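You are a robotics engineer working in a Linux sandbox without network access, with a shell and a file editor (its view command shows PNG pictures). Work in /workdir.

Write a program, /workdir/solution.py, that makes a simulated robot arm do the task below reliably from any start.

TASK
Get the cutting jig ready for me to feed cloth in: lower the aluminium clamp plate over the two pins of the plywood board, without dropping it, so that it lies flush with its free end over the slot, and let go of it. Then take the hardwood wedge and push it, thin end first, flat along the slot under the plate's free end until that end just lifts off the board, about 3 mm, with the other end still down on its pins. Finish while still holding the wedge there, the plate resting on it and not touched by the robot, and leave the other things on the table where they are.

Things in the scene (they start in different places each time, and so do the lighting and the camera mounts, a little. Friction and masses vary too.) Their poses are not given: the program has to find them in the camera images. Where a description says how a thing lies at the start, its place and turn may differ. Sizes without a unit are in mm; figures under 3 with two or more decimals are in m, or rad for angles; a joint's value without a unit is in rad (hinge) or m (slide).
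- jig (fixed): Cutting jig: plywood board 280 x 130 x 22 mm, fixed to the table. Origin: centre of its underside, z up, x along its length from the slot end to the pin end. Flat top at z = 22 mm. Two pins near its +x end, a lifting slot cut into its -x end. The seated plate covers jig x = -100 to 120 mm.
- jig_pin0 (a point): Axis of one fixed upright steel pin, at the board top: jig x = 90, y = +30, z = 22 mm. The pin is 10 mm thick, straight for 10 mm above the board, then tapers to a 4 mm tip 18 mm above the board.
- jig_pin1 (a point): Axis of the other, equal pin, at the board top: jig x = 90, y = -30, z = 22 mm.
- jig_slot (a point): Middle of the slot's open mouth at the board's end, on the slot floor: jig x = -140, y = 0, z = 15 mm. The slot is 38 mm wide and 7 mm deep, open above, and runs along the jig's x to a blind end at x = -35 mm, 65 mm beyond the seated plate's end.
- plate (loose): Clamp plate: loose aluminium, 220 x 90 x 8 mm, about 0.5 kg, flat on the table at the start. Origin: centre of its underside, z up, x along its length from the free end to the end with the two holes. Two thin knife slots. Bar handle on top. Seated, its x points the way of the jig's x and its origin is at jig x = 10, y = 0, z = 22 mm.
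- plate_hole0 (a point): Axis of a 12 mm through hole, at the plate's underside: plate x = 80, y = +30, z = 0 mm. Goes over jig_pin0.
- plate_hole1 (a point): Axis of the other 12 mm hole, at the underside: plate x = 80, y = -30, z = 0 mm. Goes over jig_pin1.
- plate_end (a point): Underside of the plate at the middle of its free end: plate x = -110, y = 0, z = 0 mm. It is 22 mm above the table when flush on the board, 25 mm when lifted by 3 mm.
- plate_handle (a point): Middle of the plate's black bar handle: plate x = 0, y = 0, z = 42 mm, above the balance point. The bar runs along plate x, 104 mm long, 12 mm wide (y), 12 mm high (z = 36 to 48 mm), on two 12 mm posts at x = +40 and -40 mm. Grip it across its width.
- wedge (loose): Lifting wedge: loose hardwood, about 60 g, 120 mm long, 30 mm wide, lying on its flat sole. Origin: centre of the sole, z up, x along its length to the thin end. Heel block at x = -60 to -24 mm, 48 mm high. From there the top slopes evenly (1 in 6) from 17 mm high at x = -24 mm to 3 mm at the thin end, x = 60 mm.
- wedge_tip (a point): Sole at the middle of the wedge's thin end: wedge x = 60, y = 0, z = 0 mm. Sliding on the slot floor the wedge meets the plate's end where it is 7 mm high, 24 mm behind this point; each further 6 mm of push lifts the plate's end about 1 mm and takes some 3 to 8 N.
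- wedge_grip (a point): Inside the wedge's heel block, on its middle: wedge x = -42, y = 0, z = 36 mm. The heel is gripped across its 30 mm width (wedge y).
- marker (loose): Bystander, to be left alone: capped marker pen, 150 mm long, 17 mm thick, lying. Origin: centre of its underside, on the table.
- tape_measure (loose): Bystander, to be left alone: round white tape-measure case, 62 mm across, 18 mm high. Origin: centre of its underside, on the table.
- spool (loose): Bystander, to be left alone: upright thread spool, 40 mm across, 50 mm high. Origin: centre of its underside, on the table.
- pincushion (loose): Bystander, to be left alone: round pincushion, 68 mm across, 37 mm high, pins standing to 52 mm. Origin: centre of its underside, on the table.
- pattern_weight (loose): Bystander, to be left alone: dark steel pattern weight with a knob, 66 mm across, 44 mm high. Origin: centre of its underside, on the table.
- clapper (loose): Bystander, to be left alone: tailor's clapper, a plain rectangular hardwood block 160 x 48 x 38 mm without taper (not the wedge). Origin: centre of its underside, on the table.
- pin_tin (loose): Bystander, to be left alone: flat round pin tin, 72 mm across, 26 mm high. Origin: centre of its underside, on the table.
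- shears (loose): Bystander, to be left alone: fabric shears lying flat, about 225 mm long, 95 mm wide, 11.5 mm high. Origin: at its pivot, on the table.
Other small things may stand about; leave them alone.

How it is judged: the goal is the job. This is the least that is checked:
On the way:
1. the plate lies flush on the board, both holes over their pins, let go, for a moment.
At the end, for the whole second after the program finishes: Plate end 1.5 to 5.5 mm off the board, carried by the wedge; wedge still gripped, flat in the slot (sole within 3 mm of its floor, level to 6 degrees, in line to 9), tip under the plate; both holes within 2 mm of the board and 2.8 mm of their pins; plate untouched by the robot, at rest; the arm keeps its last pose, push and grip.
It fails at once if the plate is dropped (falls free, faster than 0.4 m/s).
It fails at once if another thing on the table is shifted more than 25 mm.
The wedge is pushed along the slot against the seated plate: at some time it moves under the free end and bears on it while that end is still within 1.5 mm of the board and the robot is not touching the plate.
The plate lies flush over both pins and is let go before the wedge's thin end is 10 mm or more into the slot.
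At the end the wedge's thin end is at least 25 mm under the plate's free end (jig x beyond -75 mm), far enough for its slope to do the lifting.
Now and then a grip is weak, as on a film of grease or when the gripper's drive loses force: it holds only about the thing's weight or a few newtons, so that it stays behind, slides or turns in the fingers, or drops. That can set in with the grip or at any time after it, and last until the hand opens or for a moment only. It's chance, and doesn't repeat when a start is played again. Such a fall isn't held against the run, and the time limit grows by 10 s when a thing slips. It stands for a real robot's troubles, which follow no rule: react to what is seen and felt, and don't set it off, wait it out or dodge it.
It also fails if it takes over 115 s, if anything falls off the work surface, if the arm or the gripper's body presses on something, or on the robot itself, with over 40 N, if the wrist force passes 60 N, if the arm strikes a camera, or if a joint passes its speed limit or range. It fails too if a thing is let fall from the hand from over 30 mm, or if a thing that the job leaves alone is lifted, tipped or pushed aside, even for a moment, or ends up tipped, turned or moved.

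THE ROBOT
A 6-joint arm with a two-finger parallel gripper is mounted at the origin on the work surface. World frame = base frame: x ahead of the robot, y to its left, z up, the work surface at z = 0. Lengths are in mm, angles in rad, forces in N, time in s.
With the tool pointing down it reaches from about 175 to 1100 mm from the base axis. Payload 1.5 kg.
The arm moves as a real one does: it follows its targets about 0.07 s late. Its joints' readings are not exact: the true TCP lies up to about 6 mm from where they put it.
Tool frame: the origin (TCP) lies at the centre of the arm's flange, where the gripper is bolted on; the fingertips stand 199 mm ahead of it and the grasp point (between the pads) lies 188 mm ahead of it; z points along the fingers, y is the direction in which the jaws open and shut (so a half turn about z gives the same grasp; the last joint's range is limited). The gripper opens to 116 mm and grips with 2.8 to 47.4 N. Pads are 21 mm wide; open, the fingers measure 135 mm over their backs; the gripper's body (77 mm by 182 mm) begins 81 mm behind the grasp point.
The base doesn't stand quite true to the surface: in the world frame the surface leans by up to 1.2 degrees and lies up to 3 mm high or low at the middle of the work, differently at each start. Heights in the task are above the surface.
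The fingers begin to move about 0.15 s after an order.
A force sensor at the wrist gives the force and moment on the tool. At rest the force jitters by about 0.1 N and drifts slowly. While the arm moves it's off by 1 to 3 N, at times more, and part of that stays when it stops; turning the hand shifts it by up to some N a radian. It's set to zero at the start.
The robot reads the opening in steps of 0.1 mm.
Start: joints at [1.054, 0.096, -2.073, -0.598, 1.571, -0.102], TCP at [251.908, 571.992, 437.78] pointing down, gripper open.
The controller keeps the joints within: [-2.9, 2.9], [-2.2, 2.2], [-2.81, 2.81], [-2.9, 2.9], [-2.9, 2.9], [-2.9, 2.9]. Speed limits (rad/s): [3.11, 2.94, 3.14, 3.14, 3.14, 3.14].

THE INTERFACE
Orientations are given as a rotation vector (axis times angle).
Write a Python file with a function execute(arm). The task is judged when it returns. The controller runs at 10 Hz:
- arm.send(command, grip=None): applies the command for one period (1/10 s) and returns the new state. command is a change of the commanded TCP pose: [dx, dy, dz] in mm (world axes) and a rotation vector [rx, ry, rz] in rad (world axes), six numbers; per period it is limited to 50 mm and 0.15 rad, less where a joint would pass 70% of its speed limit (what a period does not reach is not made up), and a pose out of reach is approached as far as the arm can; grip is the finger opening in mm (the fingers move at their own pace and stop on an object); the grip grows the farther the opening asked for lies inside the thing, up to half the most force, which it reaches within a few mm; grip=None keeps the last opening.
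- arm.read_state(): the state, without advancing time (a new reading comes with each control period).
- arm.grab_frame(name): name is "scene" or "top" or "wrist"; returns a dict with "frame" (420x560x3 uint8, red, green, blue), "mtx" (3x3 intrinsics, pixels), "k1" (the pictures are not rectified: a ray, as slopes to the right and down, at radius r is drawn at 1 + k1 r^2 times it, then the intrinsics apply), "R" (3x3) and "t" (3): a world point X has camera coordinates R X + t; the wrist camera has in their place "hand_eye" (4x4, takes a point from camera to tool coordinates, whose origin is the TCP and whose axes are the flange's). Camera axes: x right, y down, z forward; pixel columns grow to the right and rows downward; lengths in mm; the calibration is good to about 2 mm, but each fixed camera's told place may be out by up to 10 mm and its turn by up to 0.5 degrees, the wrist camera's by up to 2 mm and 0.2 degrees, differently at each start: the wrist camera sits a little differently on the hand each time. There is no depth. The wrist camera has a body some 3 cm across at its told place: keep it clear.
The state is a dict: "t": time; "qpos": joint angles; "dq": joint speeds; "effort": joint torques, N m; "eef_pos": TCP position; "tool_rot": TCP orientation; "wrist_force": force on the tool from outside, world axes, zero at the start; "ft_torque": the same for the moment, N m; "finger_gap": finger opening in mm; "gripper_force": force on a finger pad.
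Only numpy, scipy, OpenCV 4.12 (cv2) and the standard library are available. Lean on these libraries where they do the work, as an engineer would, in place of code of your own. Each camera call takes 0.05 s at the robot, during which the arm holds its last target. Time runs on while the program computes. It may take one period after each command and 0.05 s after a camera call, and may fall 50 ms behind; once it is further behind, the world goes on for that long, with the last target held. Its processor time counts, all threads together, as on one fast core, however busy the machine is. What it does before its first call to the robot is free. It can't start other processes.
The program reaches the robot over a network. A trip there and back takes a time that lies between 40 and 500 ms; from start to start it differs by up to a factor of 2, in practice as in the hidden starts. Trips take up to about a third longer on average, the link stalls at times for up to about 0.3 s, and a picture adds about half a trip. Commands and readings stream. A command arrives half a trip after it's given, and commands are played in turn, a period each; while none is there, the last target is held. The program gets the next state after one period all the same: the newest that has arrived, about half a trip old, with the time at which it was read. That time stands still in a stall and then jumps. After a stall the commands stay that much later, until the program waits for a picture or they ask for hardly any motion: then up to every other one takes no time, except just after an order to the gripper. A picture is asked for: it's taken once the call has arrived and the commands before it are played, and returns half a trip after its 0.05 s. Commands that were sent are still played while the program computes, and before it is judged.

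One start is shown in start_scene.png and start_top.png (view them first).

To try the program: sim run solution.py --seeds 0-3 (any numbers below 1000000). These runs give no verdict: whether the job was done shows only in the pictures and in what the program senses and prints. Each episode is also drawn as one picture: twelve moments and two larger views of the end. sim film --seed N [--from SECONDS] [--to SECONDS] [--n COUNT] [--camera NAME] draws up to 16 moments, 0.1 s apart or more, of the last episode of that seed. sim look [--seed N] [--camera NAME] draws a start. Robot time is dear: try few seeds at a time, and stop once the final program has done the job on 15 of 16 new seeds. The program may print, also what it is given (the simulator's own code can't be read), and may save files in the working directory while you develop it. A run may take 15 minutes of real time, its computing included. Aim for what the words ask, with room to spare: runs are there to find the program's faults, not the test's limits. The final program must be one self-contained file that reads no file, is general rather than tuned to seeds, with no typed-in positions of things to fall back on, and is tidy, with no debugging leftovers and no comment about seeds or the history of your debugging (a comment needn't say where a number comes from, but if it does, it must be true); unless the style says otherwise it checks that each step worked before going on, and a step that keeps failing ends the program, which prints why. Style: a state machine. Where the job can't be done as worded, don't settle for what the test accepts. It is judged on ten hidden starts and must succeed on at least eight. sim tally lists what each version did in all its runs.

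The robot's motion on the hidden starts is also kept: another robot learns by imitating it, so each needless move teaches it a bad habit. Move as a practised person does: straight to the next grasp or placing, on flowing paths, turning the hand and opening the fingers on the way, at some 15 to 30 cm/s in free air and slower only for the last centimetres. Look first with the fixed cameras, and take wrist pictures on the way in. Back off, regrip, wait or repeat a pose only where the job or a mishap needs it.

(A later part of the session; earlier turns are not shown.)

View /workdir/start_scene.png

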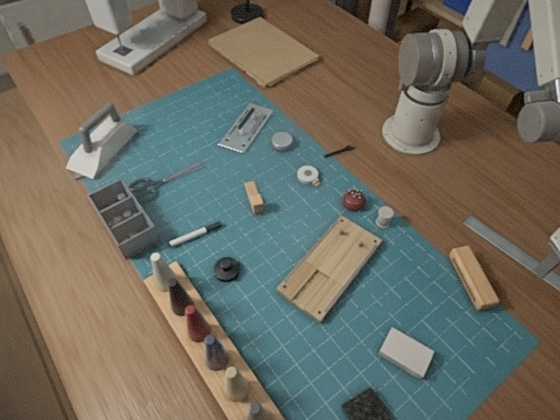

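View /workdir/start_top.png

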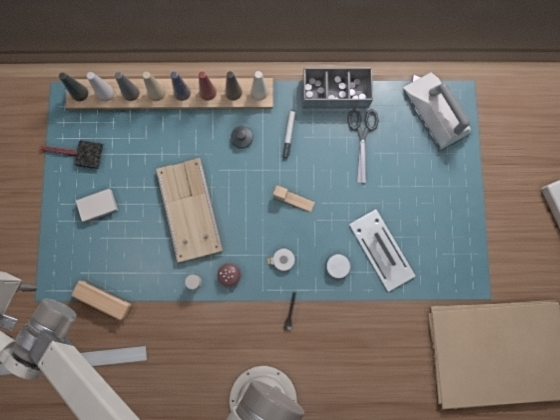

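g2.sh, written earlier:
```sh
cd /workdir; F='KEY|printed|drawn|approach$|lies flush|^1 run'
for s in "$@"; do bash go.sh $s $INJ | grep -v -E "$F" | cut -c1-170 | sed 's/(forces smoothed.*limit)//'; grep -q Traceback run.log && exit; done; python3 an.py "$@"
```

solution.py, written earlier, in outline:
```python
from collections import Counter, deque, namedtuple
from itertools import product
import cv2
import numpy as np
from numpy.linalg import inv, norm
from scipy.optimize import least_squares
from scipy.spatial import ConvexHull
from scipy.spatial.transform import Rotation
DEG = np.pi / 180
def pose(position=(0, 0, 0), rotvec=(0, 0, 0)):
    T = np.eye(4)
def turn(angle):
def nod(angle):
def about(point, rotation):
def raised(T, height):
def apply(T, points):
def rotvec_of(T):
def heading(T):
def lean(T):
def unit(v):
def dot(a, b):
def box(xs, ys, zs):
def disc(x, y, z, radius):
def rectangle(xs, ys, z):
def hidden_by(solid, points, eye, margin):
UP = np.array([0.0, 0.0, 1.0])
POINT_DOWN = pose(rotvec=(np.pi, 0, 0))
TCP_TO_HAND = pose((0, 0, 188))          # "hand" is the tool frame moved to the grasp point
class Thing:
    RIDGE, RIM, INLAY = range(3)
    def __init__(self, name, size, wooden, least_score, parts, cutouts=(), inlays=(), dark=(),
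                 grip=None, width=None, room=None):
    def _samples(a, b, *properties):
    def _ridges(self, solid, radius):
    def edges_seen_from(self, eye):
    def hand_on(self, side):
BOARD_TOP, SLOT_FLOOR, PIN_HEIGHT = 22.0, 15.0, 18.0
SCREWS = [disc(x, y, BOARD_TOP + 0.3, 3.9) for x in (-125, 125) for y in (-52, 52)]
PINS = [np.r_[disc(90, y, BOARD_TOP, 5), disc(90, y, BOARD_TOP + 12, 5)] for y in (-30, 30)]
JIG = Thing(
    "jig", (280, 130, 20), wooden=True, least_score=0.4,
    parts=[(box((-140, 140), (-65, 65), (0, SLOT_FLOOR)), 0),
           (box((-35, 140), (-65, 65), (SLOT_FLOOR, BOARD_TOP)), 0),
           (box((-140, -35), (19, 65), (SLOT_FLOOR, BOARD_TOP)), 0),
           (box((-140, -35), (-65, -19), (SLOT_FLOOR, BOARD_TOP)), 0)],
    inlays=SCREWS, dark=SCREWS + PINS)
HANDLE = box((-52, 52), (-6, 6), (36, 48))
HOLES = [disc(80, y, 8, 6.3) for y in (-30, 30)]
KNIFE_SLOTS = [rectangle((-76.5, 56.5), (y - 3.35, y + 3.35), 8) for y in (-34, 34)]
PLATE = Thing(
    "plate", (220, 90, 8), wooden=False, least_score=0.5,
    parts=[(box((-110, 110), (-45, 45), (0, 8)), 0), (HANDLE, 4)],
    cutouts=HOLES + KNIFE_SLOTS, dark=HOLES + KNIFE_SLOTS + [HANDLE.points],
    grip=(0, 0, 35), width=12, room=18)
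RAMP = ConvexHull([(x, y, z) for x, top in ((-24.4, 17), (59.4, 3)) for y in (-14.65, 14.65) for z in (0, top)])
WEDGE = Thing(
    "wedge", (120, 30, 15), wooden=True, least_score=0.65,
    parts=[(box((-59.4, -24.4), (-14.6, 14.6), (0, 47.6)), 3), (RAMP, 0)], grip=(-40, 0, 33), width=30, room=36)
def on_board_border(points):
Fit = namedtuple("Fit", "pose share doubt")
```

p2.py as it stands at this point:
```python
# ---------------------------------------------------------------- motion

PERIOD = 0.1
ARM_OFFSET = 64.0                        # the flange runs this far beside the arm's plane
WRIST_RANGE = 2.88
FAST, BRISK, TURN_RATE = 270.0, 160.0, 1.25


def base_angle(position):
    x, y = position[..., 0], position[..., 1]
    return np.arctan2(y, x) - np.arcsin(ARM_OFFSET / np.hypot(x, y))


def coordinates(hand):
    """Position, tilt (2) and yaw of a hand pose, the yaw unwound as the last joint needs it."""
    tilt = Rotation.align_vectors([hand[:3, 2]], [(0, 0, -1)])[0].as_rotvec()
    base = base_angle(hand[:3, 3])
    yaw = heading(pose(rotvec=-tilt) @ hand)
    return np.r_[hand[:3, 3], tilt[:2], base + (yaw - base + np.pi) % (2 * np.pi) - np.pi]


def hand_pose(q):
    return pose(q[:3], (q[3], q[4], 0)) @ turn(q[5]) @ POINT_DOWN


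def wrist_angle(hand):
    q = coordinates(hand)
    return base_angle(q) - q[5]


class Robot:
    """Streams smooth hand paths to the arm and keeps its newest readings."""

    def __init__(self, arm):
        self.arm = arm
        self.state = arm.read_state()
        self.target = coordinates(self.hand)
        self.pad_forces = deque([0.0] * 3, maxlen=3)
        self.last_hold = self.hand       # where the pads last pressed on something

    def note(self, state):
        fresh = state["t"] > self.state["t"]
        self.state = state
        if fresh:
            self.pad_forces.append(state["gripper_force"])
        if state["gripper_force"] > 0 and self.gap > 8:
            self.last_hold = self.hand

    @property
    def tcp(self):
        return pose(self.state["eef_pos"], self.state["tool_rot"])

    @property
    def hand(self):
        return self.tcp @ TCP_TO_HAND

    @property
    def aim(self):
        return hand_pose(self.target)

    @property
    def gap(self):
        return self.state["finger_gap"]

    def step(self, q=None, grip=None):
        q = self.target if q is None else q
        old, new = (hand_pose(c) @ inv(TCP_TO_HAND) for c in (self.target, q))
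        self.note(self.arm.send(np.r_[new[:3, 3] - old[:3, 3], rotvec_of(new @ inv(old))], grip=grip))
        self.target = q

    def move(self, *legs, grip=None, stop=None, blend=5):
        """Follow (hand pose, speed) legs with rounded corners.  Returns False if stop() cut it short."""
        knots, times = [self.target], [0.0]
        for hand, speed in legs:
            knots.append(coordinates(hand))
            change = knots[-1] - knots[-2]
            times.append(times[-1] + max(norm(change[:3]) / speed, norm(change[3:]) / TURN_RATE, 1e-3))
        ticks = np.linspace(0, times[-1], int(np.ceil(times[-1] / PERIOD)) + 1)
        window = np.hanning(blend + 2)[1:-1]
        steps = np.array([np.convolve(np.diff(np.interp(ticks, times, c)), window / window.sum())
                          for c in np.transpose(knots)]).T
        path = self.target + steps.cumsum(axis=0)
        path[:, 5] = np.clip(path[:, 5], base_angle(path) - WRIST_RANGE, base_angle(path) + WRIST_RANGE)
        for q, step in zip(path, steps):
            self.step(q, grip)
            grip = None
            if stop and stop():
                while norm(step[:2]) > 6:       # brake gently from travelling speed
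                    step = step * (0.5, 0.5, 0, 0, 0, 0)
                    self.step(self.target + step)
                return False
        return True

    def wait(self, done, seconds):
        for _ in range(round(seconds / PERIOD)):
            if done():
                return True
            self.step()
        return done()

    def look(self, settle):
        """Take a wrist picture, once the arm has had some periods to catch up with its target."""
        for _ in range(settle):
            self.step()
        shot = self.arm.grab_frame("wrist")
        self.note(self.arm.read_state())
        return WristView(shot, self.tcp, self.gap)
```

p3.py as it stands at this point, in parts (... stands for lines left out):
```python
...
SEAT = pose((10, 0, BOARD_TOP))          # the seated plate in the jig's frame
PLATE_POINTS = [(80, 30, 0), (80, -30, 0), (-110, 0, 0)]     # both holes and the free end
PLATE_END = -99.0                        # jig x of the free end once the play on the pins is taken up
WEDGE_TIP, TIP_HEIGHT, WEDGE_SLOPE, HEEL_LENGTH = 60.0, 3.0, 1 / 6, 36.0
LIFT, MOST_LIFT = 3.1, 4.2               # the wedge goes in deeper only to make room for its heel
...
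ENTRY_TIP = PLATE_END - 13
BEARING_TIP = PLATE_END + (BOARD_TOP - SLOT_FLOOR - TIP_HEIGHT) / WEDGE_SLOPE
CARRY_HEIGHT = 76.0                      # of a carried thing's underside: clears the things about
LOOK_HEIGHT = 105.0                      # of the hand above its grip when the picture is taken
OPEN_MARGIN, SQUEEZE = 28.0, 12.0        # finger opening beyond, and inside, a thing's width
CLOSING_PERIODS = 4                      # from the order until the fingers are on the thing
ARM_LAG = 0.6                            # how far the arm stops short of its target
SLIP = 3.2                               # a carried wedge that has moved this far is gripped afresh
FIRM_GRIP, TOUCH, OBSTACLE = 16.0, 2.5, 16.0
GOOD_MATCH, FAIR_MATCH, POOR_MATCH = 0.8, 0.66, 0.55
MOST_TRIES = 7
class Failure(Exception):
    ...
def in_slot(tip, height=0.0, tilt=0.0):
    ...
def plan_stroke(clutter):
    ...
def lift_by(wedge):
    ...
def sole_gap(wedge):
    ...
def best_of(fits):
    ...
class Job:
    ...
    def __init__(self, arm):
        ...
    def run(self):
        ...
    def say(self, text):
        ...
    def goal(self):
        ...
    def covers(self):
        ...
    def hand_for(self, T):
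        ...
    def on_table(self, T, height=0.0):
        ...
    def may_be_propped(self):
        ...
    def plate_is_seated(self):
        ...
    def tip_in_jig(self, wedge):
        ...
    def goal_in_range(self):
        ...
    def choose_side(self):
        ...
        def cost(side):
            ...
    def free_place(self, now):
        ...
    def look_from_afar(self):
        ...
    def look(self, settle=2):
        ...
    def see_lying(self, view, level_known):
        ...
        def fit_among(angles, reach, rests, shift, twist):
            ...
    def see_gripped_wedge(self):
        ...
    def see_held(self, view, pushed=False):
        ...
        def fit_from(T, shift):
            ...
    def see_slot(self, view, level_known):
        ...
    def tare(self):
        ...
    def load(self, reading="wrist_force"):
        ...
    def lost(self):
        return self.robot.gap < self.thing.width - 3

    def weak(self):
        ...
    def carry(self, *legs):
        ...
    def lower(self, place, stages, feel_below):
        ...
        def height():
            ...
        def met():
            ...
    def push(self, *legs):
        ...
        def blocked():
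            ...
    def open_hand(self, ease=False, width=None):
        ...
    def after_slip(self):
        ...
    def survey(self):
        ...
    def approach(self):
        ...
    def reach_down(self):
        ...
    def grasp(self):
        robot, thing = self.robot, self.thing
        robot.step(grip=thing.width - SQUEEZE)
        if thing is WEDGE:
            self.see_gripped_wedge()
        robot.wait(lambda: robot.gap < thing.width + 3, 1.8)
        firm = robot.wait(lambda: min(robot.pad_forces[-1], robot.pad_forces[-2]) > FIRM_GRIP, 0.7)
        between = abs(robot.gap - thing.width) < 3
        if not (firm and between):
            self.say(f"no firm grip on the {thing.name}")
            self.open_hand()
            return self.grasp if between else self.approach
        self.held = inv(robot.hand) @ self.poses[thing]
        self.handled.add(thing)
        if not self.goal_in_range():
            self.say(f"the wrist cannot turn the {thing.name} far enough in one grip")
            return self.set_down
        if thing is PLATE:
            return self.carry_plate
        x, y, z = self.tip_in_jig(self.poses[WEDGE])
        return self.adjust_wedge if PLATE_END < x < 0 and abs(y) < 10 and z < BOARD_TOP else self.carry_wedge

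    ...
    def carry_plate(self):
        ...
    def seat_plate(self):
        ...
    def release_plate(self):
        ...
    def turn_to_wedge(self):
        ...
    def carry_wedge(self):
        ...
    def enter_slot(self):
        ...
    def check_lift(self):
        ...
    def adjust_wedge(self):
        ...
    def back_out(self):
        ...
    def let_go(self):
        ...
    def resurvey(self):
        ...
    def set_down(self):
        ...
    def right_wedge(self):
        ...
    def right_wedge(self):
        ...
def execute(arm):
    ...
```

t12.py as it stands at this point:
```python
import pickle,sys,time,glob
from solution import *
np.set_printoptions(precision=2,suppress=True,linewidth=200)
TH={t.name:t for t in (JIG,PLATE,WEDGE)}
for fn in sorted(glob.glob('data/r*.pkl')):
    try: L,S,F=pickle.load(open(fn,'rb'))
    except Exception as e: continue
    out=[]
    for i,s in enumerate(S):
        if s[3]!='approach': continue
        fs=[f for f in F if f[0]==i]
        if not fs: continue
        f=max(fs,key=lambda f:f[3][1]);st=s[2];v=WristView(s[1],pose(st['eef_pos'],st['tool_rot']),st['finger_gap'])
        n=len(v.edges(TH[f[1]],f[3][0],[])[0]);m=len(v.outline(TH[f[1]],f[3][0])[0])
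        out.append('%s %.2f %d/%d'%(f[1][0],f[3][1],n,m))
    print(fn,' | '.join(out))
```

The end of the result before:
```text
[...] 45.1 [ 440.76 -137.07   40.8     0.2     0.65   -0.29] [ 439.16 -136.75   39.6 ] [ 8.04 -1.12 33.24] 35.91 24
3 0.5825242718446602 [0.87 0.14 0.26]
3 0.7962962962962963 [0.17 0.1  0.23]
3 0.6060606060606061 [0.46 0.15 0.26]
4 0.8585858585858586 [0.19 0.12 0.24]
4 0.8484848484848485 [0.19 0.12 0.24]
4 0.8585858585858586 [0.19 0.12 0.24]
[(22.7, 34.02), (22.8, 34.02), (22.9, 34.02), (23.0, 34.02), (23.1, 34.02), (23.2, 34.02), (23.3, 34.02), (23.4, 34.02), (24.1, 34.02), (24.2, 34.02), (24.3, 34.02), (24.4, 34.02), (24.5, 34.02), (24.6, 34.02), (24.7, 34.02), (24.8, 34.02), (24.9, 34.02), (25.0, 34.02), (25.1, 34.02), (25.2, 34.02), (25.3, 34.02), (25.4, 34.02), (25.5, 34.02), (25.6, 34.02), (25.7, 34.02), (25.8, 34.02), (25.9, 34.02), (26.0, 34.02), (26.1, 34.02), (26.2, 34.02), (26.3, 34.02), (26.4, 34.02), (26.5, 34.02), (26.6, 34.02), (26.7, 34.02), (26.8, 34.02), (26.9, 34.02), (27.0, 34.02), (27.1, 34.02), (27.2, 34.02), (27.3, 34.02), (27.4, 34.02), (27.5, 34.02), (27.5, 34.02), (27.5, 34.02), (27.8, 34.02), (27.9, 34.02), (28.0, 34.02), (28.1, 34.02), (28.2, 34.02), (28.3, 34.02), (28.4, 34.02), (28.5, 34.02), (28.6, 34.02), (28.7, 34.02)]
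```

```bash
cd /workdir && python3 - <<'E'
p=open('p2.py').read()
p=p.replace('''            times.append(times[-1] + max(norm(change[:3]) / speed, norm(change[3:]) / TURN_RATE, 1e-3))
''','''            turning = norm(change[3:] / (TILT_RATE, TILT_RATE, TURN_RATE))
            times.append(times[-1] + max(norm(change[:3]) / speed, turning, 1e-3))
''').replace("FAST, BRISK, TURN_RATE = 270.0, 160.0, 1.25","FAST, BRISK = 270.0, 160.0\nTURN_RATE, TILT_RATE = 1.25, 0.6         # tilting the hand about its fingers swings the whole arm")
open('p2.py','w').write(p)
p=open('p3.py').read()
p=p.replace("return self.robot.gap < self.thing.width - 3","return abs(self.robot.gap - self.thing.width) > 3")
p=p.replace('''        between = abs(robot.gap - thing.width) < 3
        if not (firm and between):''','''        between = not self.lost()
        if not (firm and between):''')
open('p3.py','w').write(p)
import pickle,numpy as np
L,S,F=pickle.load(open('/workdir/data/r32.pkl','rb'))
np.set_printoptions(precision=2,suppress=True,linewidth=200)
for t,q,s in L[-18::2]: print(np.array(s['qpos']),np.array(s['dq']))
import glob
for f in sorted(glob.glob('data/r*.pkl')):
    L,S,F=pickle.load(open(f,'rb'));print(f[5:-4],'%.2f'%(np.abs([s['dq'] for t,q,s in L]).max()/3.1),end='; ')
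E
export INJ=inj.py; bash g2.sh 32; grep -i drawn run.log
```

```text
[-0.53  1.09 -2.63 -2.85  1.74 -0.19] [ 0.   -0.33 -0.1   0.42 -0.01  0.  ]
[-0.52  0.93 -2.68 -2.64  1.71 -0.19] [ 0.11 -1.3  -0.28  1.77 -0.21 -0.  ]
[-0.5   0.64 -2.71 -2.21  1.66 -0.19] [ 0.13 -1.33 -0.    2.19 -0.22  0.04]
[-0.47  0.41 -2.68 -1.75  1.62 -0.18] [ 0.11 -0.9   0.32  2.19 -0.21  0.07]
[-0.45  0.27 -2.59 -1.32  1.58 -0.16] [ 0.11 -0.42  0.59  2.07 -0.18  0.09]
[-0.43  0.24 -2.45 -0.92  1.55 -0.14] [ 0.08  0.04  0.7   1.73 -0.15  0.12]
[-0.42  0.28 -2.3  -0.6   1.52 -0.12] [ 0.06  0.38  0.82  1.64 -0.12  0.11]
[-0.41  0.37 -2.16 -0.33  1.5  -0.1 ] [ 0.03  0.34  0.52  0.94 -0.06  0.07]
[-0.4   0.4  -2.11 -0.25  1.5  -0.09] [ 0.    0.03  0.03  0.11 -0.02  0.01]
r0 0.27; r1 0.51; r10 0.37; r11 0.34; r12 0.41; r129 0.57; r13 0.40; r14 0.40; r15 0.59; r16 0.48; r17 0.48; r18 0.55; r181 0.46; r184 0.62; r19 0.23; r2 0.32; r20 0.23; r21 0.40; r22 0.34; r23 0.41; r3 0.46; r30 0.21; r31 0.30; r32 0.71; r33 0.52; r34 0.34; r4 0.34; r5 0.35; r6 0.25; r7 0.36; r8 0.31; r9 0.35; seed 32: ran (68.33 s, 4.08 s of it while the program computed)
  peaks : {'wrist_N': 25.88, 'joint_speed': 0.44}
     14.7 s: something stands behind the slot: the wedge has to start heel up and level out past it
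    21.4 let_go
     21.4 s: the wedge has slipped
    27.4 right_wedge
     27.4 s: the wedge lies on its side
     36.3 s: the wrist camera does not find the wedge
    36.3 resurvey
    44.8 right_wedge
     44.8 s: the wedge lies on its side
     53.2 s: the wrist camera does not find the wedge
    53.2 resurvey
    61.5 right_wedge
     61.5 s: the wedge lies on its side
    Stopped approach was tried 7 times for the wedge
32 {'release_plate': 26} q6max 1.55 [('carry_wedge', 21.0, 0.9, 30.1), ('carry_wedge', 21.1, 0.0, 33.2), ('carry_wedge', 21.2, 0.0, 33.9), ('carry_wedge', 21.3, 0.0, 34.0), ('carry_wedge', 21.4, 0.0, 34.0)]  shares p1.00 p0.98 j0.85 p0.96 w0.92 w0.89 w0.78 w0.99 w0.64 w0.97 w0.70 w0.98
seed 32 drawn, picture: /workdir/pics/film_79_32.png
```

```bash
cd /workdir && sim film --seed 32 --from 29 --to 36.5 --n 12 | tail -1; python3 - <<'E'
import pickle
from solution import *
np.set_printoptions(precision=2,suppress=True,linewidth=200)
L,S,F=pickle.load(open('/workdir/data/r32.pkl','rb'))
for t,q,s in L[::2]:
    if t=='right_wedge' and s['t']<37: print('%.1f'%s['t'],q,coordinates(pose(s['eef_pos'],s['tool_rot'])@TCP_TO_HAND),np.array(s['wrist_force']),s['finger_gap'],round(s['gripper_force']))
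E
```

```text
picture: /workdir/pics/part_1_32.png
28.2 [455.27 -48.04 140.85  -0.01  -0.02   1.28] [455.61 -47.18 141.84  -0.    -0.02   1.29] [ 0.1  -0.24  0.15] 58.05 0
28.4 [452.71 -52.5  138.52  -0.02  -0.06   1.19] [454.87 -46.99 141.23  -0.    -0.02   1.28] [-0.6  -0.27  0.13] 58.455 0
28.5 [447.8  -61.05 134.03  -0.04  -0.13   1.03] [454.74 -47.69 141.37  -0.01  -0.05   1.23] [0.52 0.15 0.13] 63.72 0
28.8 [442.68 -69.97 129.36  -0.06  -0.2    0.85] [450.31 -55.79 138.56  -0.03  -0.12   1.07] [ 0.32 -0.08  0.19] 63.99 0
28.8 [437.55 -78.89 124.68  -0.08  -0.28   0.68] [450.31 -55.79 138.56  -0.03  -0.12   1.07] [ 0.32 -0.08  0.19] 63.99 0
29.2 [432.43 -87.82 120.    -0.1   -0.35   0.5 ] [440.93 -67.24 129.32  -0.06  -0.2    0.85] [-0.94  0.34 -0.73] 63.99 0
29.4 [427.31 -96.74 115.32  -0.12  -0.43   0.33] [442.91 -76.49 131.23  -0.08  -0.28   0.71] [ 0.03 -0.1  -0.03] 63.99 0
29.6 [ 422.18 -105.66  110.64   -0.14   -0.5     0.15] [435.96 -85.28 124.62  -0.1   -0.35   0.53] [-0.9   0.01 -0.01] 63.99 0
29.8 [ 417.06 -114.58  105.97   -0.17   -0.57   -0.02] [430.79 -94.76 119.8   -0.12  -0.43   0.35] [-0.21 -0.21 -0.45] 63.99 0
29.9 [ 412.15 -123.13  101.48   -0.19   -0.65   -0.19] [ 426.22 -102.63  115.51   -0.14   -0.49    0.2 ] [-0.32 -0.02 -0.12] 63.99 0
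30.2 [ 409.58 -127.59   99.15   -0.2    -0.68   -0.28] [ 420.1  -112.63  109.79   -0.16   -0.57    0.  ] [0.11 0.86 0.21] 63.99 0
30.4 [ 409.37 -127.96   97.75   -0.2    -0.69   -0.29] [ 411.14 -119.36  103.43   -0.18   -0.64   -0.17] [-1.13  0.67 -0.2 ] 63.99 0
30.6 [ 409.37 -127.96   83.3    -0.2    -0.69   -0.29] [ 407.26 -124.86   98.66   -0.19   -0.67   -0.27] [-0.69  0.56 -0.99] 63.99 0
30.8 [ 409.37 -127.96   58.23   -0.2    -0.69   -0.29] [ 409.   -126.71   99.89   -0.2    -0.69   -0.28] [-0.48  0.92  0.1 ] 63.99 0
31.0 [ 409.37 -127.96   42.39   -0.2    -0.69   -0.29] [ 410.2  -127.4    89.63   -0.2    -0.69   -0.28] [-0.83  0.36  0.04] 63.99 0
31.2 [ 409.37 -127.96   32.98   -0.2    -0.69   -0.29] [ 409.77 -127.15   63.04   -0.2    -0.69   -0.28] [-1.06  1.08 -1.01] 63.99 0
31.4 [ 409.37 -127.96   25.83   -0.2    -0.69   -0.29] [ 409.54 -127.01   43.89   -0.2    -0.69   -0.28] [-0.53  0.96 -0.47] 63.99 0
31.6 [ 409.37 -127.96   23.95   -0.2    -0.69   -0.29] [ 409.75 -127.79   36.32   -0.2    -0.69   -0.29] [-1.    0.91 -0.62] 63.99 0
31.7 [ 409.37 -127.96   23.95   -0.2    -0.69   -0.29] [ 409.75 -128.03   28.71   -0.2    -0.69   -0.29] [-0.95  0.79 -0.54] 63.99 0
32.0 [ 409.37 -127.96   23.95   -0.2    -0.69   -0.29] [ 409.63 -127.97   24.86   -0.2    -0.69   -0.29] [-0.66  0.61 -0.62] 63.99 0
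32.1 [ 409.37 -127.96   23.95   -0.2    -0.69   -0.29] [ 409.66 -127.89   24.93   -0.2    -0.69   -0.29] [-0.75  0.68 -0.46] 58.725 0
32.4 [ 409.37 -127.96   23.95   -0.2    -0.69   -0.29] [ 409.67 -127.89   24.93   -0.2    -0.69   -0.29] [-0.63  0.9  -0.05] 35.91 24
32.6 [ 409.37 -127.96   23.95   -0.2    -0.69   -0.29] [ 409.68 -127.9    24.95   -0.2    -0.69   -0.29] [-0.72  0.81 -0.13] 35.91 24
32.8 [ 409.39 -127.96   25.26   -0.2    -0.69   -0.29] [ 409.67 -127.89   24.94   -0.2    -0.69   -0.29] [-0.73  0.73  0.05] 35.91 24
33.0 [ 409.68 -127.88   25.55   -0.2    -0.69   -0.29] [ 409.67 -127.89   24.94   -0.2    -0.69   -0.29] [-0.73  0.81  0.08] 35.91 24
33.2 [ 409.68 -127.88   25.55   -0.2    -0.69   -0.29] [ 409.74 -127.93   25.05   -0.2    -0.69   -0.29] [-0.85  0.84 -0.47] 42.12 0
```

```bash
cd /workdir && python3 - <<'E'
p=open('p3.py').read()
p=p.replace("return abs(self.robot.gap - self.thing.width) > 3","return self.robot.gap < self.thing.width - 3")
p=p.replace('''        between = not self.lost()
''','''        between = abs(robot.gap - thing.width) < 3
''')
open('p3.py','w').write(p)
E
cat > mk.sh <<'X'
mk () 
{ 
    cat > inj.py <<E
_s=Log.send;_n=[0]
def send(s,c,grip=None):
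    if s.tag=='$1' or _n[0]:
        _n[0]+=1
        if _n[0]==$2: grip=s.job.thing.width+$3
        if _n[0]==$2+$4: grip=s.job.thing.width-12
    return _s(s,c,grip)
Log.send=send
E
}
X
source mk.sh; export INJ=inj.py; mk carry_wedge 8 4 4; bash g2.sh 32; grep -i drawn run.log
```

```text
seed 32: ran (57.68 s, 2.25 s of it while the program computed)
  peaks : {'wrist_N': 22.69, 'joint_speed': 0.37}
     14.6 s: something stands behind the slot: the wedge has to start heel up and level out past it
     21.2 s: the wedge is slipping in the fingers
    21.2 set_down
    21.5 let_go
     21.5 s: the wedge has slipped
     24.0 s: the wrist camera does not find the wedge
    24.0 resurvey
    32.8 right_wedge
     32.8 s: the wedge lies on its side
    55.5 check_lift side 3 [45.47 -1.12  1.27 -0.03  0.21  0.02] [3.79 0.83 5.93]
     56.1 s: done: the wedge holds the plate's end about 2.7 mm off the board
    END [-3.19 -0.29  0.17 -0.02  0.16  0.07] [4.25 0.18 6.94]
32 {'release_plate': 23, 'right_wedge': 15} q6max 1.55 [('carry_wedge', 20.8, 0.0, 30.8), ('carry_wedge', 20.9, 0.0, 33.6), ('carry_wedge', 20.9, 0.0, 33.9), ('carry_wedge', 21.0, 0.0, 34.0), ('carry_wedge', 21.1, 0.0, 34.0), ('carry_wedge', 21.2, 0.0, 34.0)]  onset 17-20 mm before end shares p1.00 p0.97 j0.81 p0.96 w0.93 w0.87 w0.50 w0.91 w0.91 w0.74 w0.74 j0.75 j0.74 w0.72
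seed 32 drawn, picture: /workdir/pics/film_80_32.png
```

View /workdir/pics/film_80_32.png

```bash
cd /workdir && awk 'length>120{print FILENAME":"FNR}' solution.py; python3 -m pyflakes solution.py 2>&1 | head; python3 - <<'E'
import re,ast,collections
s=open('solution.py').read();c=collections.Counter(re.findall(r'[A-Za-z_]\w*',s))
t=ast.parse(s);names=set()
for n in ast.walk(t):
    if isinstance(n,(ast.FunctionDef,ast.ClassDef)):names.add(n.name)
    if isinstance(n,ast.Name) and isinstance(n.ctx,ast.Store):names.add(n.id)
    if isinstance(n,ast.Attribute) and isinstance(n.ctx,ast.Store):names.add(n.attr)
    if isinstance(n,ast.arg):names.add(n.arg)
print([n for n in names if c[n]<2])
E
wc -l solution.py; sed -n '/def table/,$p' solution.py | sed -n 24,34p
```

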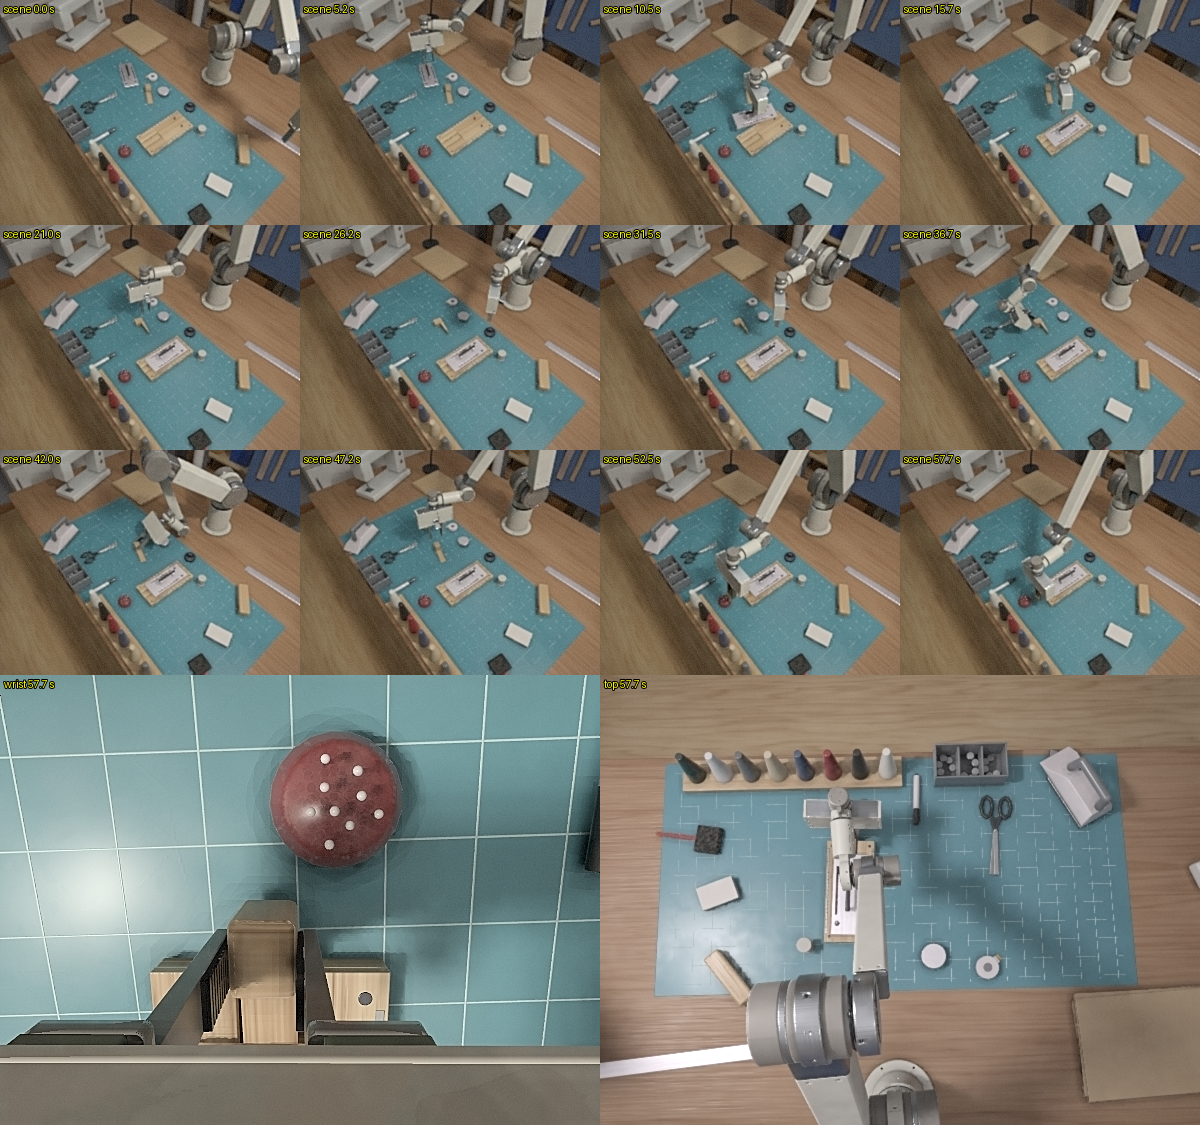

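```text
['execute']
1178 solution.py
        x = least_squares(misses, np.zeros(6), loss="soft_l1", f_scale=0.5, max_nfev=20).x
        if np.mean(abs(misses(x)) < 1.2) < 0.75 or abs(x[2]) > 12 or norm(x[3:5]) > 3:
            return None
        return start @ pose(x[:3] - self.GRID_HEIGHT * UP, x[3:] * DEG)


# ---------------------------------------------------------------- motion

PERIOD = 0.1
ARM_OFFSET = 64.0                        # the flange runs this far beside the arm's plane
WRIST_RANGE = 2.88
```

```bash
cd /workdir && cat p1.py p2.py p3.py > solution.py && md5sum solution.py && sim run solution.py --seeds 200-203
```

```text
05060b12dac834d6e00a407a6957c922  solution.py
seed 200: ran (28.82 s, 0.71 s of it while the program computed)
  peaks (forces smoothed over 0.04 s; joint_speed as a share of its limit): {'wrist_N': 18.47, 'joint_speed': 0.52}
  printed:
     15.3 s: the plate lies flush over its pins
     27.3 s: done: the wedge holds the plate's end about 3.0 mm off the board
seed 201: ran (27.62 s, 0.7 s of it while the program computed)
  peaks (forces smoothed over 0.04 s; joint_speed as a share of its limit): {'wrist_N': 15.28, 'joint_speed': 0.26}
  printed:
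     14.8 s: the plate lies flush over its pins
     14.8 s: something stands behind the slot: the wedge has to start heel up and level out past it
     26.2 s: done: the wedge holds the plate's end about 3.2 mm off the board
seed 202: ran (28.82 s, 0.72 s of it while the program computed)
  peaks (forces smoothed over 0.04 s; joint_speed as a share of its limit): {'wrist_N': 12.3, 'joint_speed': 0.3}
  printed:
     14.8 s: the plate lies flush over its pins
     27.4 s: done: the wedge holds the plate's end about 3.1 mm off the board
seed 203: ran (31.94 s, 0.82 s of it while the program computed)
  peaks (forces smoothed over 0.04 s; joint_speed as a share of its limit): {'wrist_N': 12.64, 'joint_speed': 0.49}
  printed:
      8.0 s: the plate is slipping in the fingers
      8.7 s: the plate has slipped
     19.7 s: the plate lies flush over its pins
     30.4 s: done: the wedge holds the plate's end about 3.1 mm off the board
seed 200 drawn, picture: /workdir/pics/film_84_200.png
seed 201 drawn, picture: /workdir/pics/film_84_201.png
seed 202 drawn, picture: /workdir/pics/film_84_202.png
seed 203 drawn, picture: /workdir/pics/film_84_203.png
4 run
```

View /workdir/pics/film_84_203.png

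```bash
cd /workdir && sim film --help | head -20; sim film --seed 201 --camera top --n 2; python3 -c "
import cv2,glob
for f in glob.glob('pics/part_*_201.png'): print(f,cv2.imread(f).shape)"
```

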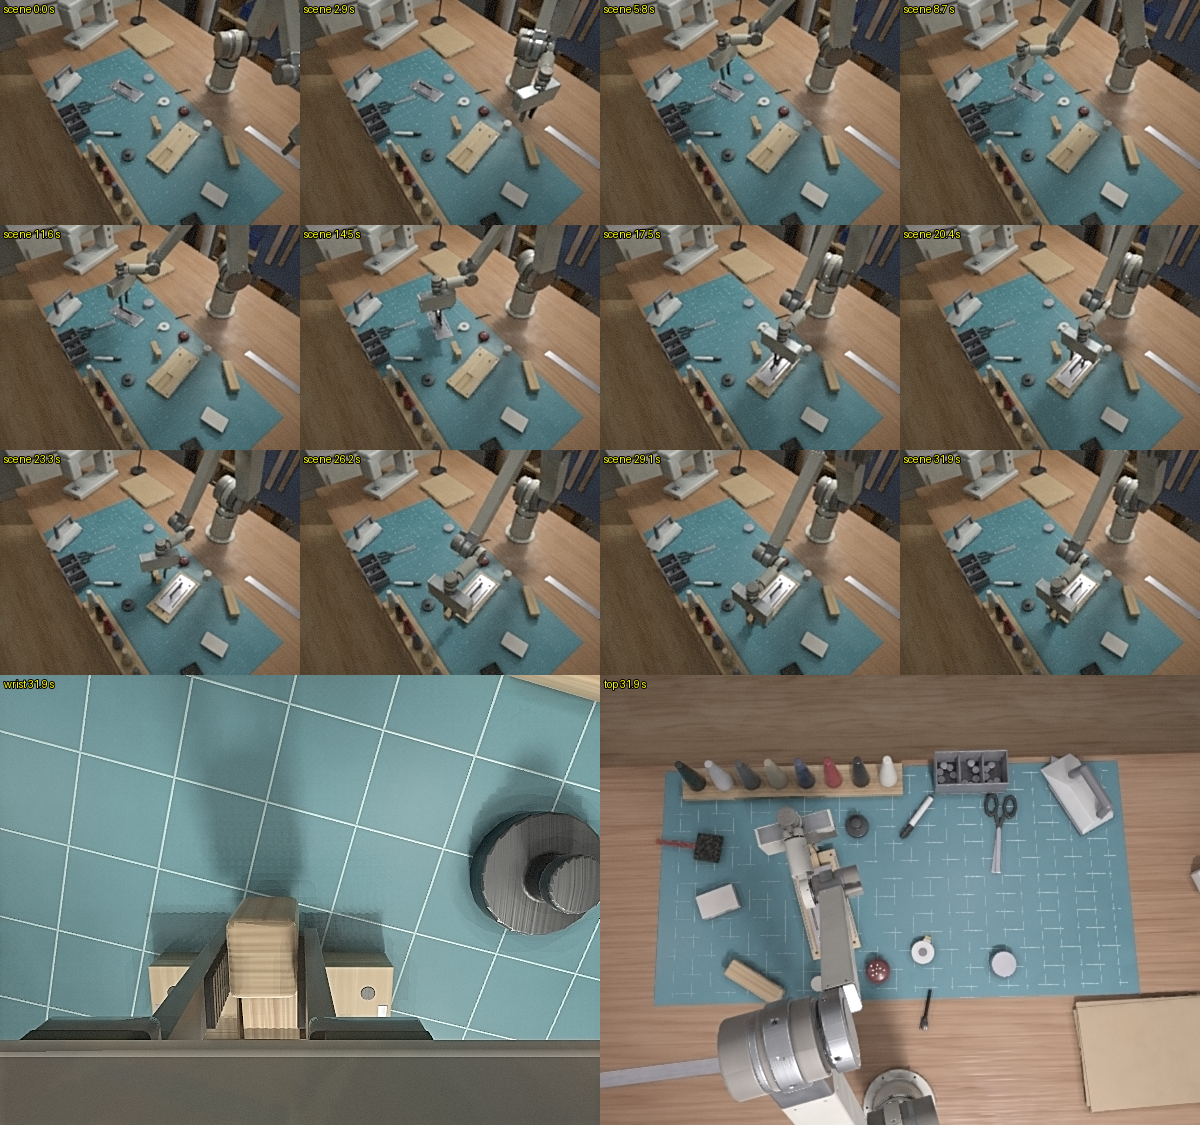

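```text
usage: sim film [-h] [--seed SEED] [--from START] [--to STOP] [--n N]
                [--camera CAMERA]

options:
  -h, --help       show this help message and exit
  --seed SEED
  --from START
  --to STOP
  --n N
  --camera CAMERA
picture: /workdir/pics/part_2_201.png
pics/part_2_201.png (450, 1200, 3)
```

```bash
cd /workdir && for r in 204-207 208-211; do sim run solution.py --seeds $r | sed 's/(forces smoothed.*limit)//' | grep -v -E "printed|lies flush"; done
```

```text
seed 204: ran (31.0 s, 0.68 s of it while the program computed)
  peaks : {'wrist_N': 17.07, 'joint_speed': 0.51}
     29.5 s: done: the wedge holds the plate's end about 4.6 mm off the board
seed 205: ran (27.9 s, 0.64 s of it while the program computed)
  peaks : {'wrist_N': 15.71, 'joint_speed': 0.45}
     13.5 s: something stands behind the slot: the wedge has to start heel up and level out past it
     26.5 s: done: the wedge holds the plate's end about 2.6 mm off the board
seed 206: ran (26.23 s, 0.67 s of it while the program computed)
  peaks : {'wrist_N': 35.4, 'joint_speed': 0.5}
     24.9 s: done: the wedge holds the plate's end about 2.9 mm off the board
seed 207: ran (28.83 s, 0.71 s of it while the program computed)
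  peaks : {'wrist_N': 13.44, 'joint_speed': 0.44}
     14.8 s: something stands behind the slot: the wedge has to start heel up and level out past it
     27.4 s: done: the wedge holds the plate's end about 3.0 mm off the board
seed 204 drawn, picture: /workdir/pics/film_88_204.png
seed 205 drawn, picture: /workdir/pics/film_88_205.png
seed 206 drawn, picture: /workdir/pics/film_88_206.png
seed 207 drawn, picture: /workdir/pics/film_88_207.png
4 run
seed 208: ran (34.29 s, 0.74 s of it while the program computed)
  peaks : {'wrist_N': 15.09, 'joint_speed': 0.22}
      9.4 s: the plate has slipped
     32.8 s: done: the wedge holds the plate's end about 3.3 mm off the board
seed 209: ran (28.54 s, 0.69 s of it while the program computed)
  peaks : {'wrist_N': 12.35, 'joint_speed': 0.24}
     27.1 s: done: the wedge holds the plate's end about 3.4 mm off the board
seed 210: ran (35.1 s, 0.78 s of it while the program computed)
  peaks : {'wrist_N': 8.02, 'joint_speed': 0.21}
      9.5 s: the plate has slipped
     33.6 s: done: the wedge holds the plate's end about 3.3 mm off the board
seed 211: ran (30.33 s, 0.68 s of it while the program computed)
  peaks : {'wrist_N': 10.25, 'joint_speed': 0.49}
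     20.1 s: no firm grip on the wedge
     28.9 s: done: the wedge holds the plate's end about 3.0 mm off the board
seed 208 drawn, picture: /workdir/pics/film_92_208.png
seed 209 drawn, picture: /workdir/pics/film_92_209.png
seed 210 drawn, picture: /workdir/pics/film_92_210.png
seed 211 drawn, picture: /workdir/pics/film_92_211.png
4 run
```

View /workdir/pics/film_88_204.png

```bash
cd /workdir && bash g2.sh 204 206; cat pl.py; python3 pl.py data/r204.pkl enter_slot check_lift | tail -32
```

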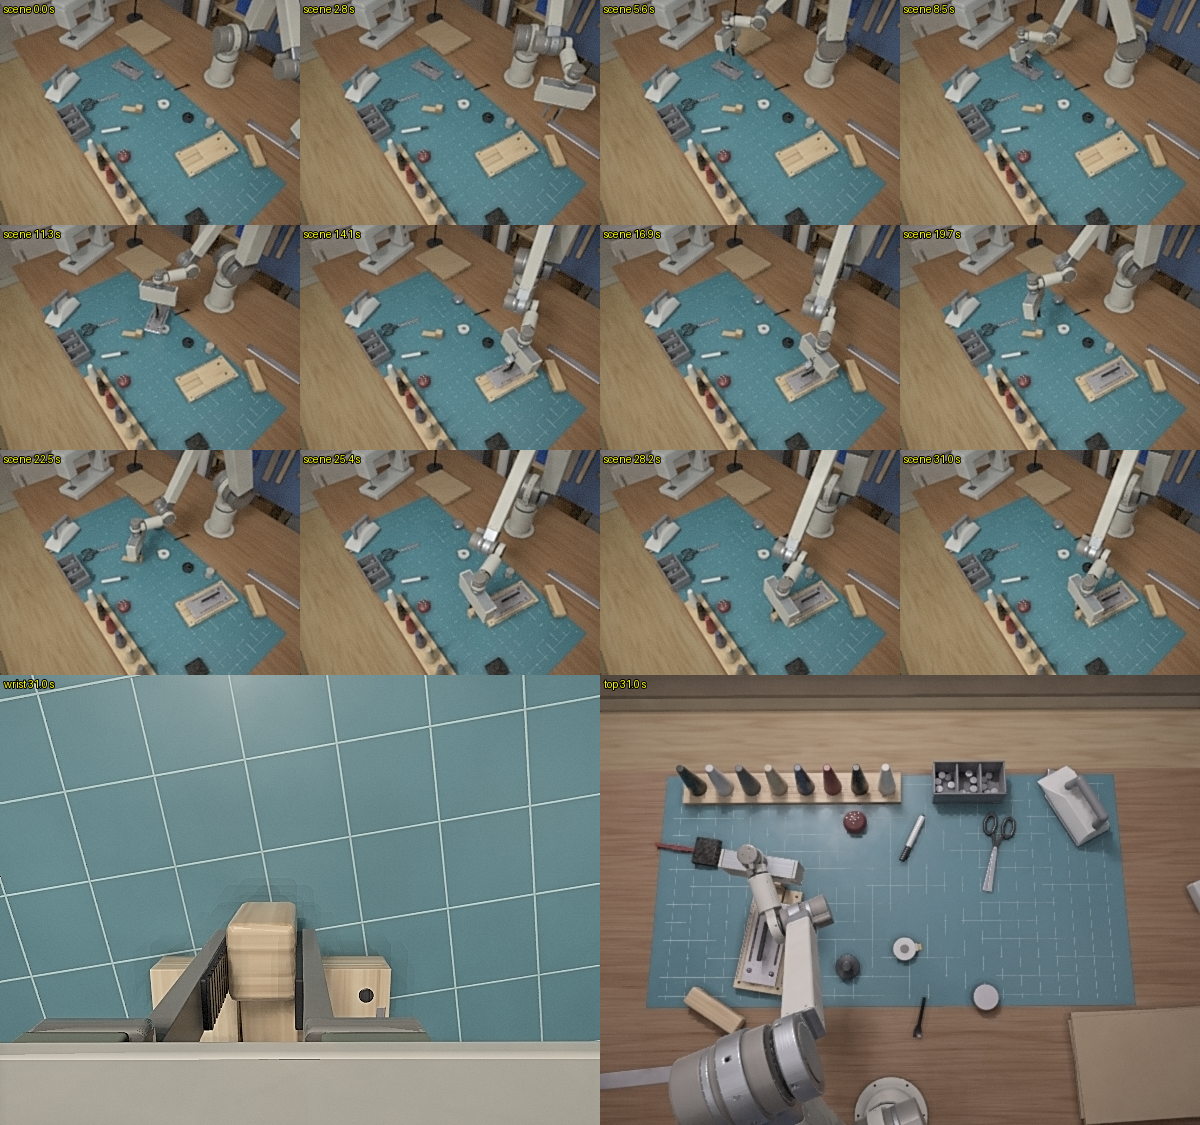

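```text
seed 204: ran (33.52 s, 0.82 s of it while the program computed)
  peaks : {'wrist_N': 17.74, 'joint_speed': 0.51}
    28.9 check_lift side 3 [46.21 -0.13  1.24  0.01  0.17 -0.01] [ 3.9  -0.64  3.76]
     29.7 s: the wedge, which lifts the plate 5.2 mm, needs adjusting
    29.7 adjust_wedge
    30.1 check_lift side 3 [55.09 -0.38  1.57  0.03 -2.24  0.23] [ 4.07 -0.97  4.54]
     30.8 s: the wedge, which lifts the plate 5.2 mm, needs adjusting
    30.8 adjust_wedge
    31.2 check_lift side 3 [57.66 -0.25  1.33 -0.02 -1.85  0.02] [2.44 0.89 3.38]
     32.0 s: done: the wedge holds the plate's end about 3.0 mm off the board
    END [-1.85 -0.49  0.36 -0.1   0.34  0.  ] [ 4.4  -0.93  3.94]
seed 206: ran (26.31 s, 0.75 s of it while the program computed)
  peaks : {'wrist_N': 38.34, 'joint_speed': 0.5}
    24.3 check_lift side 3 [50.33 -0.08  0.92  0.01  0.12  0.  ] [ 2.05  0.26 -1.2 ]
     24.9 s: done: the wedge holds the plate's end about 2.9 mm off the board
    END [-1.47  0.38  0.07  0.01  0.03 -0.03] [ 1.96  0.55 -0.49]
204 {'seat_plate': 14, 'release_plate': 18} q6max 2.52 []  onset 19-21 mm before end shares p0.99 p0.80 j0.97 p0.90 w0.90 w1.00 w0.96 j0.69 j0.64 w0.87 j0.66 w0.89 j0.71 w0.96
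206 {'seat_plate': 12, 'release_plate': 38} q6max 2.11 []  onset 20-23 mm before end shares p0.99 p0.98 j0.99 p0.99 w0.92 w0.72 w0.96 j0.96 j0.87 w1.00
import pickle,sys,numpy as np
from scipy.spatial.transform import Rotation as R
np.set_printoptions(precision=1,suppress=True,linewidth=200,floatmode='fixed')
L=pickle.load(open(sys.argv[1],'rb'))[0]
for tag,q,s in L:
    if tag in sys.argv[2:]:
        h=s['eef_pos']+R.from_rotvec(s['tool_rot']).apply([0,0,188])
        print(tag,'%.2f'%s['t'],q[:3],h,s['wrist_force'],(s['ft_torque']*1000).astype(int),'%.1f %.1f'%(s['finger_gap'],s['gripper_force']))
enter_slot 26.33 [657.4 296.4  86.8] [648.3 298.5 116.0] [ 0.1 -0.1 -0.6] [-24  -8  -1] 29.8 23.7
enter_slot 26.48 [659.8 296.0  76.2] [648.2 298.3 112.7] [-0.2 -0.1 -0.3] [-42  37   0] 29.8 23.7
enter_slot 26.58 [660.4 296.0  69.1] [652.4 299.1 103.5] [ 0.2 -0.0  0.5] [-9  0 -7] 29.8 23.7
enter_slot 26.67 [660.4 296.0  64.8] [655.2 298.4  91.1] [-0.5 -0.3 -0.7] [-18 -26  -5] 29.8 23.7
enter_slot 26.75 [660.4 296.1  61.9] [657.0 297.3  79.8] [-0.3  0.5 -1.4] [-21  13  -6] 29.8 23.7
enter_slot 26.88 [660.4 296.1  59.5] [659.0 296.4  69.6] [ 0.1  0.3 -1.2] [-30  12   7] 29.8 23.7
enter_slot 26.98 [659.8 296.2  57.7] [660.1 296.3  65.7] [-0.1 -0.0 -0.7] [-22   8   2] 29.8 23.7
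enter_slot 27.07 [658.0 296.5  57.0] [660.6 296.4  63.5] [ 0.0 -0.1 -0.7] [-16   7  -1] 29.8 23.7
enter_slot 27.18 [655.6 296.9  56.8] [661.0 296.4  61.5] [-0.1 -0.1 -0.6] [-21   7   3] 29.8 23.7
enter_slot 27.27 [653.2 297.3  56.7] [661.0 296.4  60.0] [ 0.2  0.1 -0.7] [-34   3   2] 29.8 23.7
enter_slot 27.37 [650.7 297.7  56.5] [661.5 296.6  59.7] [ 0.1 -0.2 -0.8] [-29  23   2] 29.8 23.7
enter_slot 27.47 [647.8 298.2  56.3] [661.7 296.7  60.0] [ 0.3  0.2 -0.4] [-21 -25  -4] 29.8 23.7
enter_slot 27.57 [644.2 298.7  56.1] [658.5 295.5  57.5] [ 1.9 -0.3  4.3] [ 8 42  2] 29.8 23.7
enter_slot 27.67 [640.4 299.3  55.9] [655.3 294.9  56.2] [ 2.1 -0.3  4.3] [-23  60   2] 29.8 23.7
enter_slot 27.75 [636.6 299.9  55.7] [652.1 295.7  56.2] [ 1.2 -0.4  3.4] [-36  37  15] 29.8 23.7
enter_slot 27.87 [632.7 300.6  55.5] [646.9 297.3  56.3] [ 1.0 -0.2  1.9] [-26  31  13] 29.8 23.7
enter_slot 27.97 [628.9 301.2  55.3] [642.4 298.6  56.2] [1.1 0.2 1.9] [-24  28   2] 29.8 23.7
enter_slot 28.07 [625.4 301.7  55.1] [638.3 299.7  56.3] [ 1.1 -0.2  2.4] [-25  33   3] 29.8 23.7
enter_slot 28.17 [622.4 302.2  55.0] [634.5 300.4  56.3] [ 1.0 -0.5  2.3] [-24  27   5] 29.8 23.7
enter_slot 28.27 [619.9 302.6  54.9] [630.5 301.1  56.2] [ 1.4 -0.6  2.6] [-22  42   7] 29.8 23.7
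enter_slot 28.38 [617.5 303.0  54.8] [626.9 301.8  56.2] [ 1.5 -0.1  2.6] [-19  41   2] 29.8 23.7
enter_slot 28.45 [615.2 303.4  54.7] [624.9 302.0  56.3] [ 4.1 -0.7  2.7] [-127 -463    7] 29.8 23.7
enter_slot 28.55 [612.8 303.7  54.6] [622.4 302.3  56.3] [ 4.0 -0.6  2.7] [-116 -479    0] 29.8 23.7
enter_slot 28.61 [610.4 304.1  54.5] [621.0 302.5  56.3] [ 4.1 -0.7  2.5] [-119 -478   -3] 29.8 23.7
enter_slot 28.75 [608.0 304.5  54.5] [617.6 303.1  56.1] [ 4.2 -0.7  3.8] [-111 -449   -1] 29.8 23.7
enter_slot 28.87 [606.2 304.8  54.4] [614.8 303.5  55.9] [ 3.9 -0.5  3.2] [ -94 -448   -3] 29.8 23.7
check_lift 28.98 [605.6 304.9  54.4] [612.0 303.9  55.6] [ 4.2 -1.0  4.0] [ -99 -424   -2] 29.8 23.7
check_lift 29.05 [605.6 304.9  54.4] [610.0 304.2  55.4] [ 4.4 -0.8  3.6] [ -96 -443    5] 29.8 23.7
check_lift 30.16 [603.7 304.7  55.2] [605.9 304.9  55.3] [ 3.9 -0.8  3.8] [-139 -400   13] 29.8 23.7
check_lift 30.27 [603.7 304.7  55.2] [605.8 305.0  55.5] [ 2.2 -0.9  2.6] [-238   19   79] 29.8 23.7
check_lift 31.32 [604.2 304.6  55.7] [603.3 305.0  55.8] [2.1 1.4 2.6] [351  32 -85] 29.8 23.7
check_lift 31.42 [604.2 304.6  55.7] [604.1 304.5  56.3] [-1.5  0.8  0.1] [125 682  10] 29.8 23.7
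```

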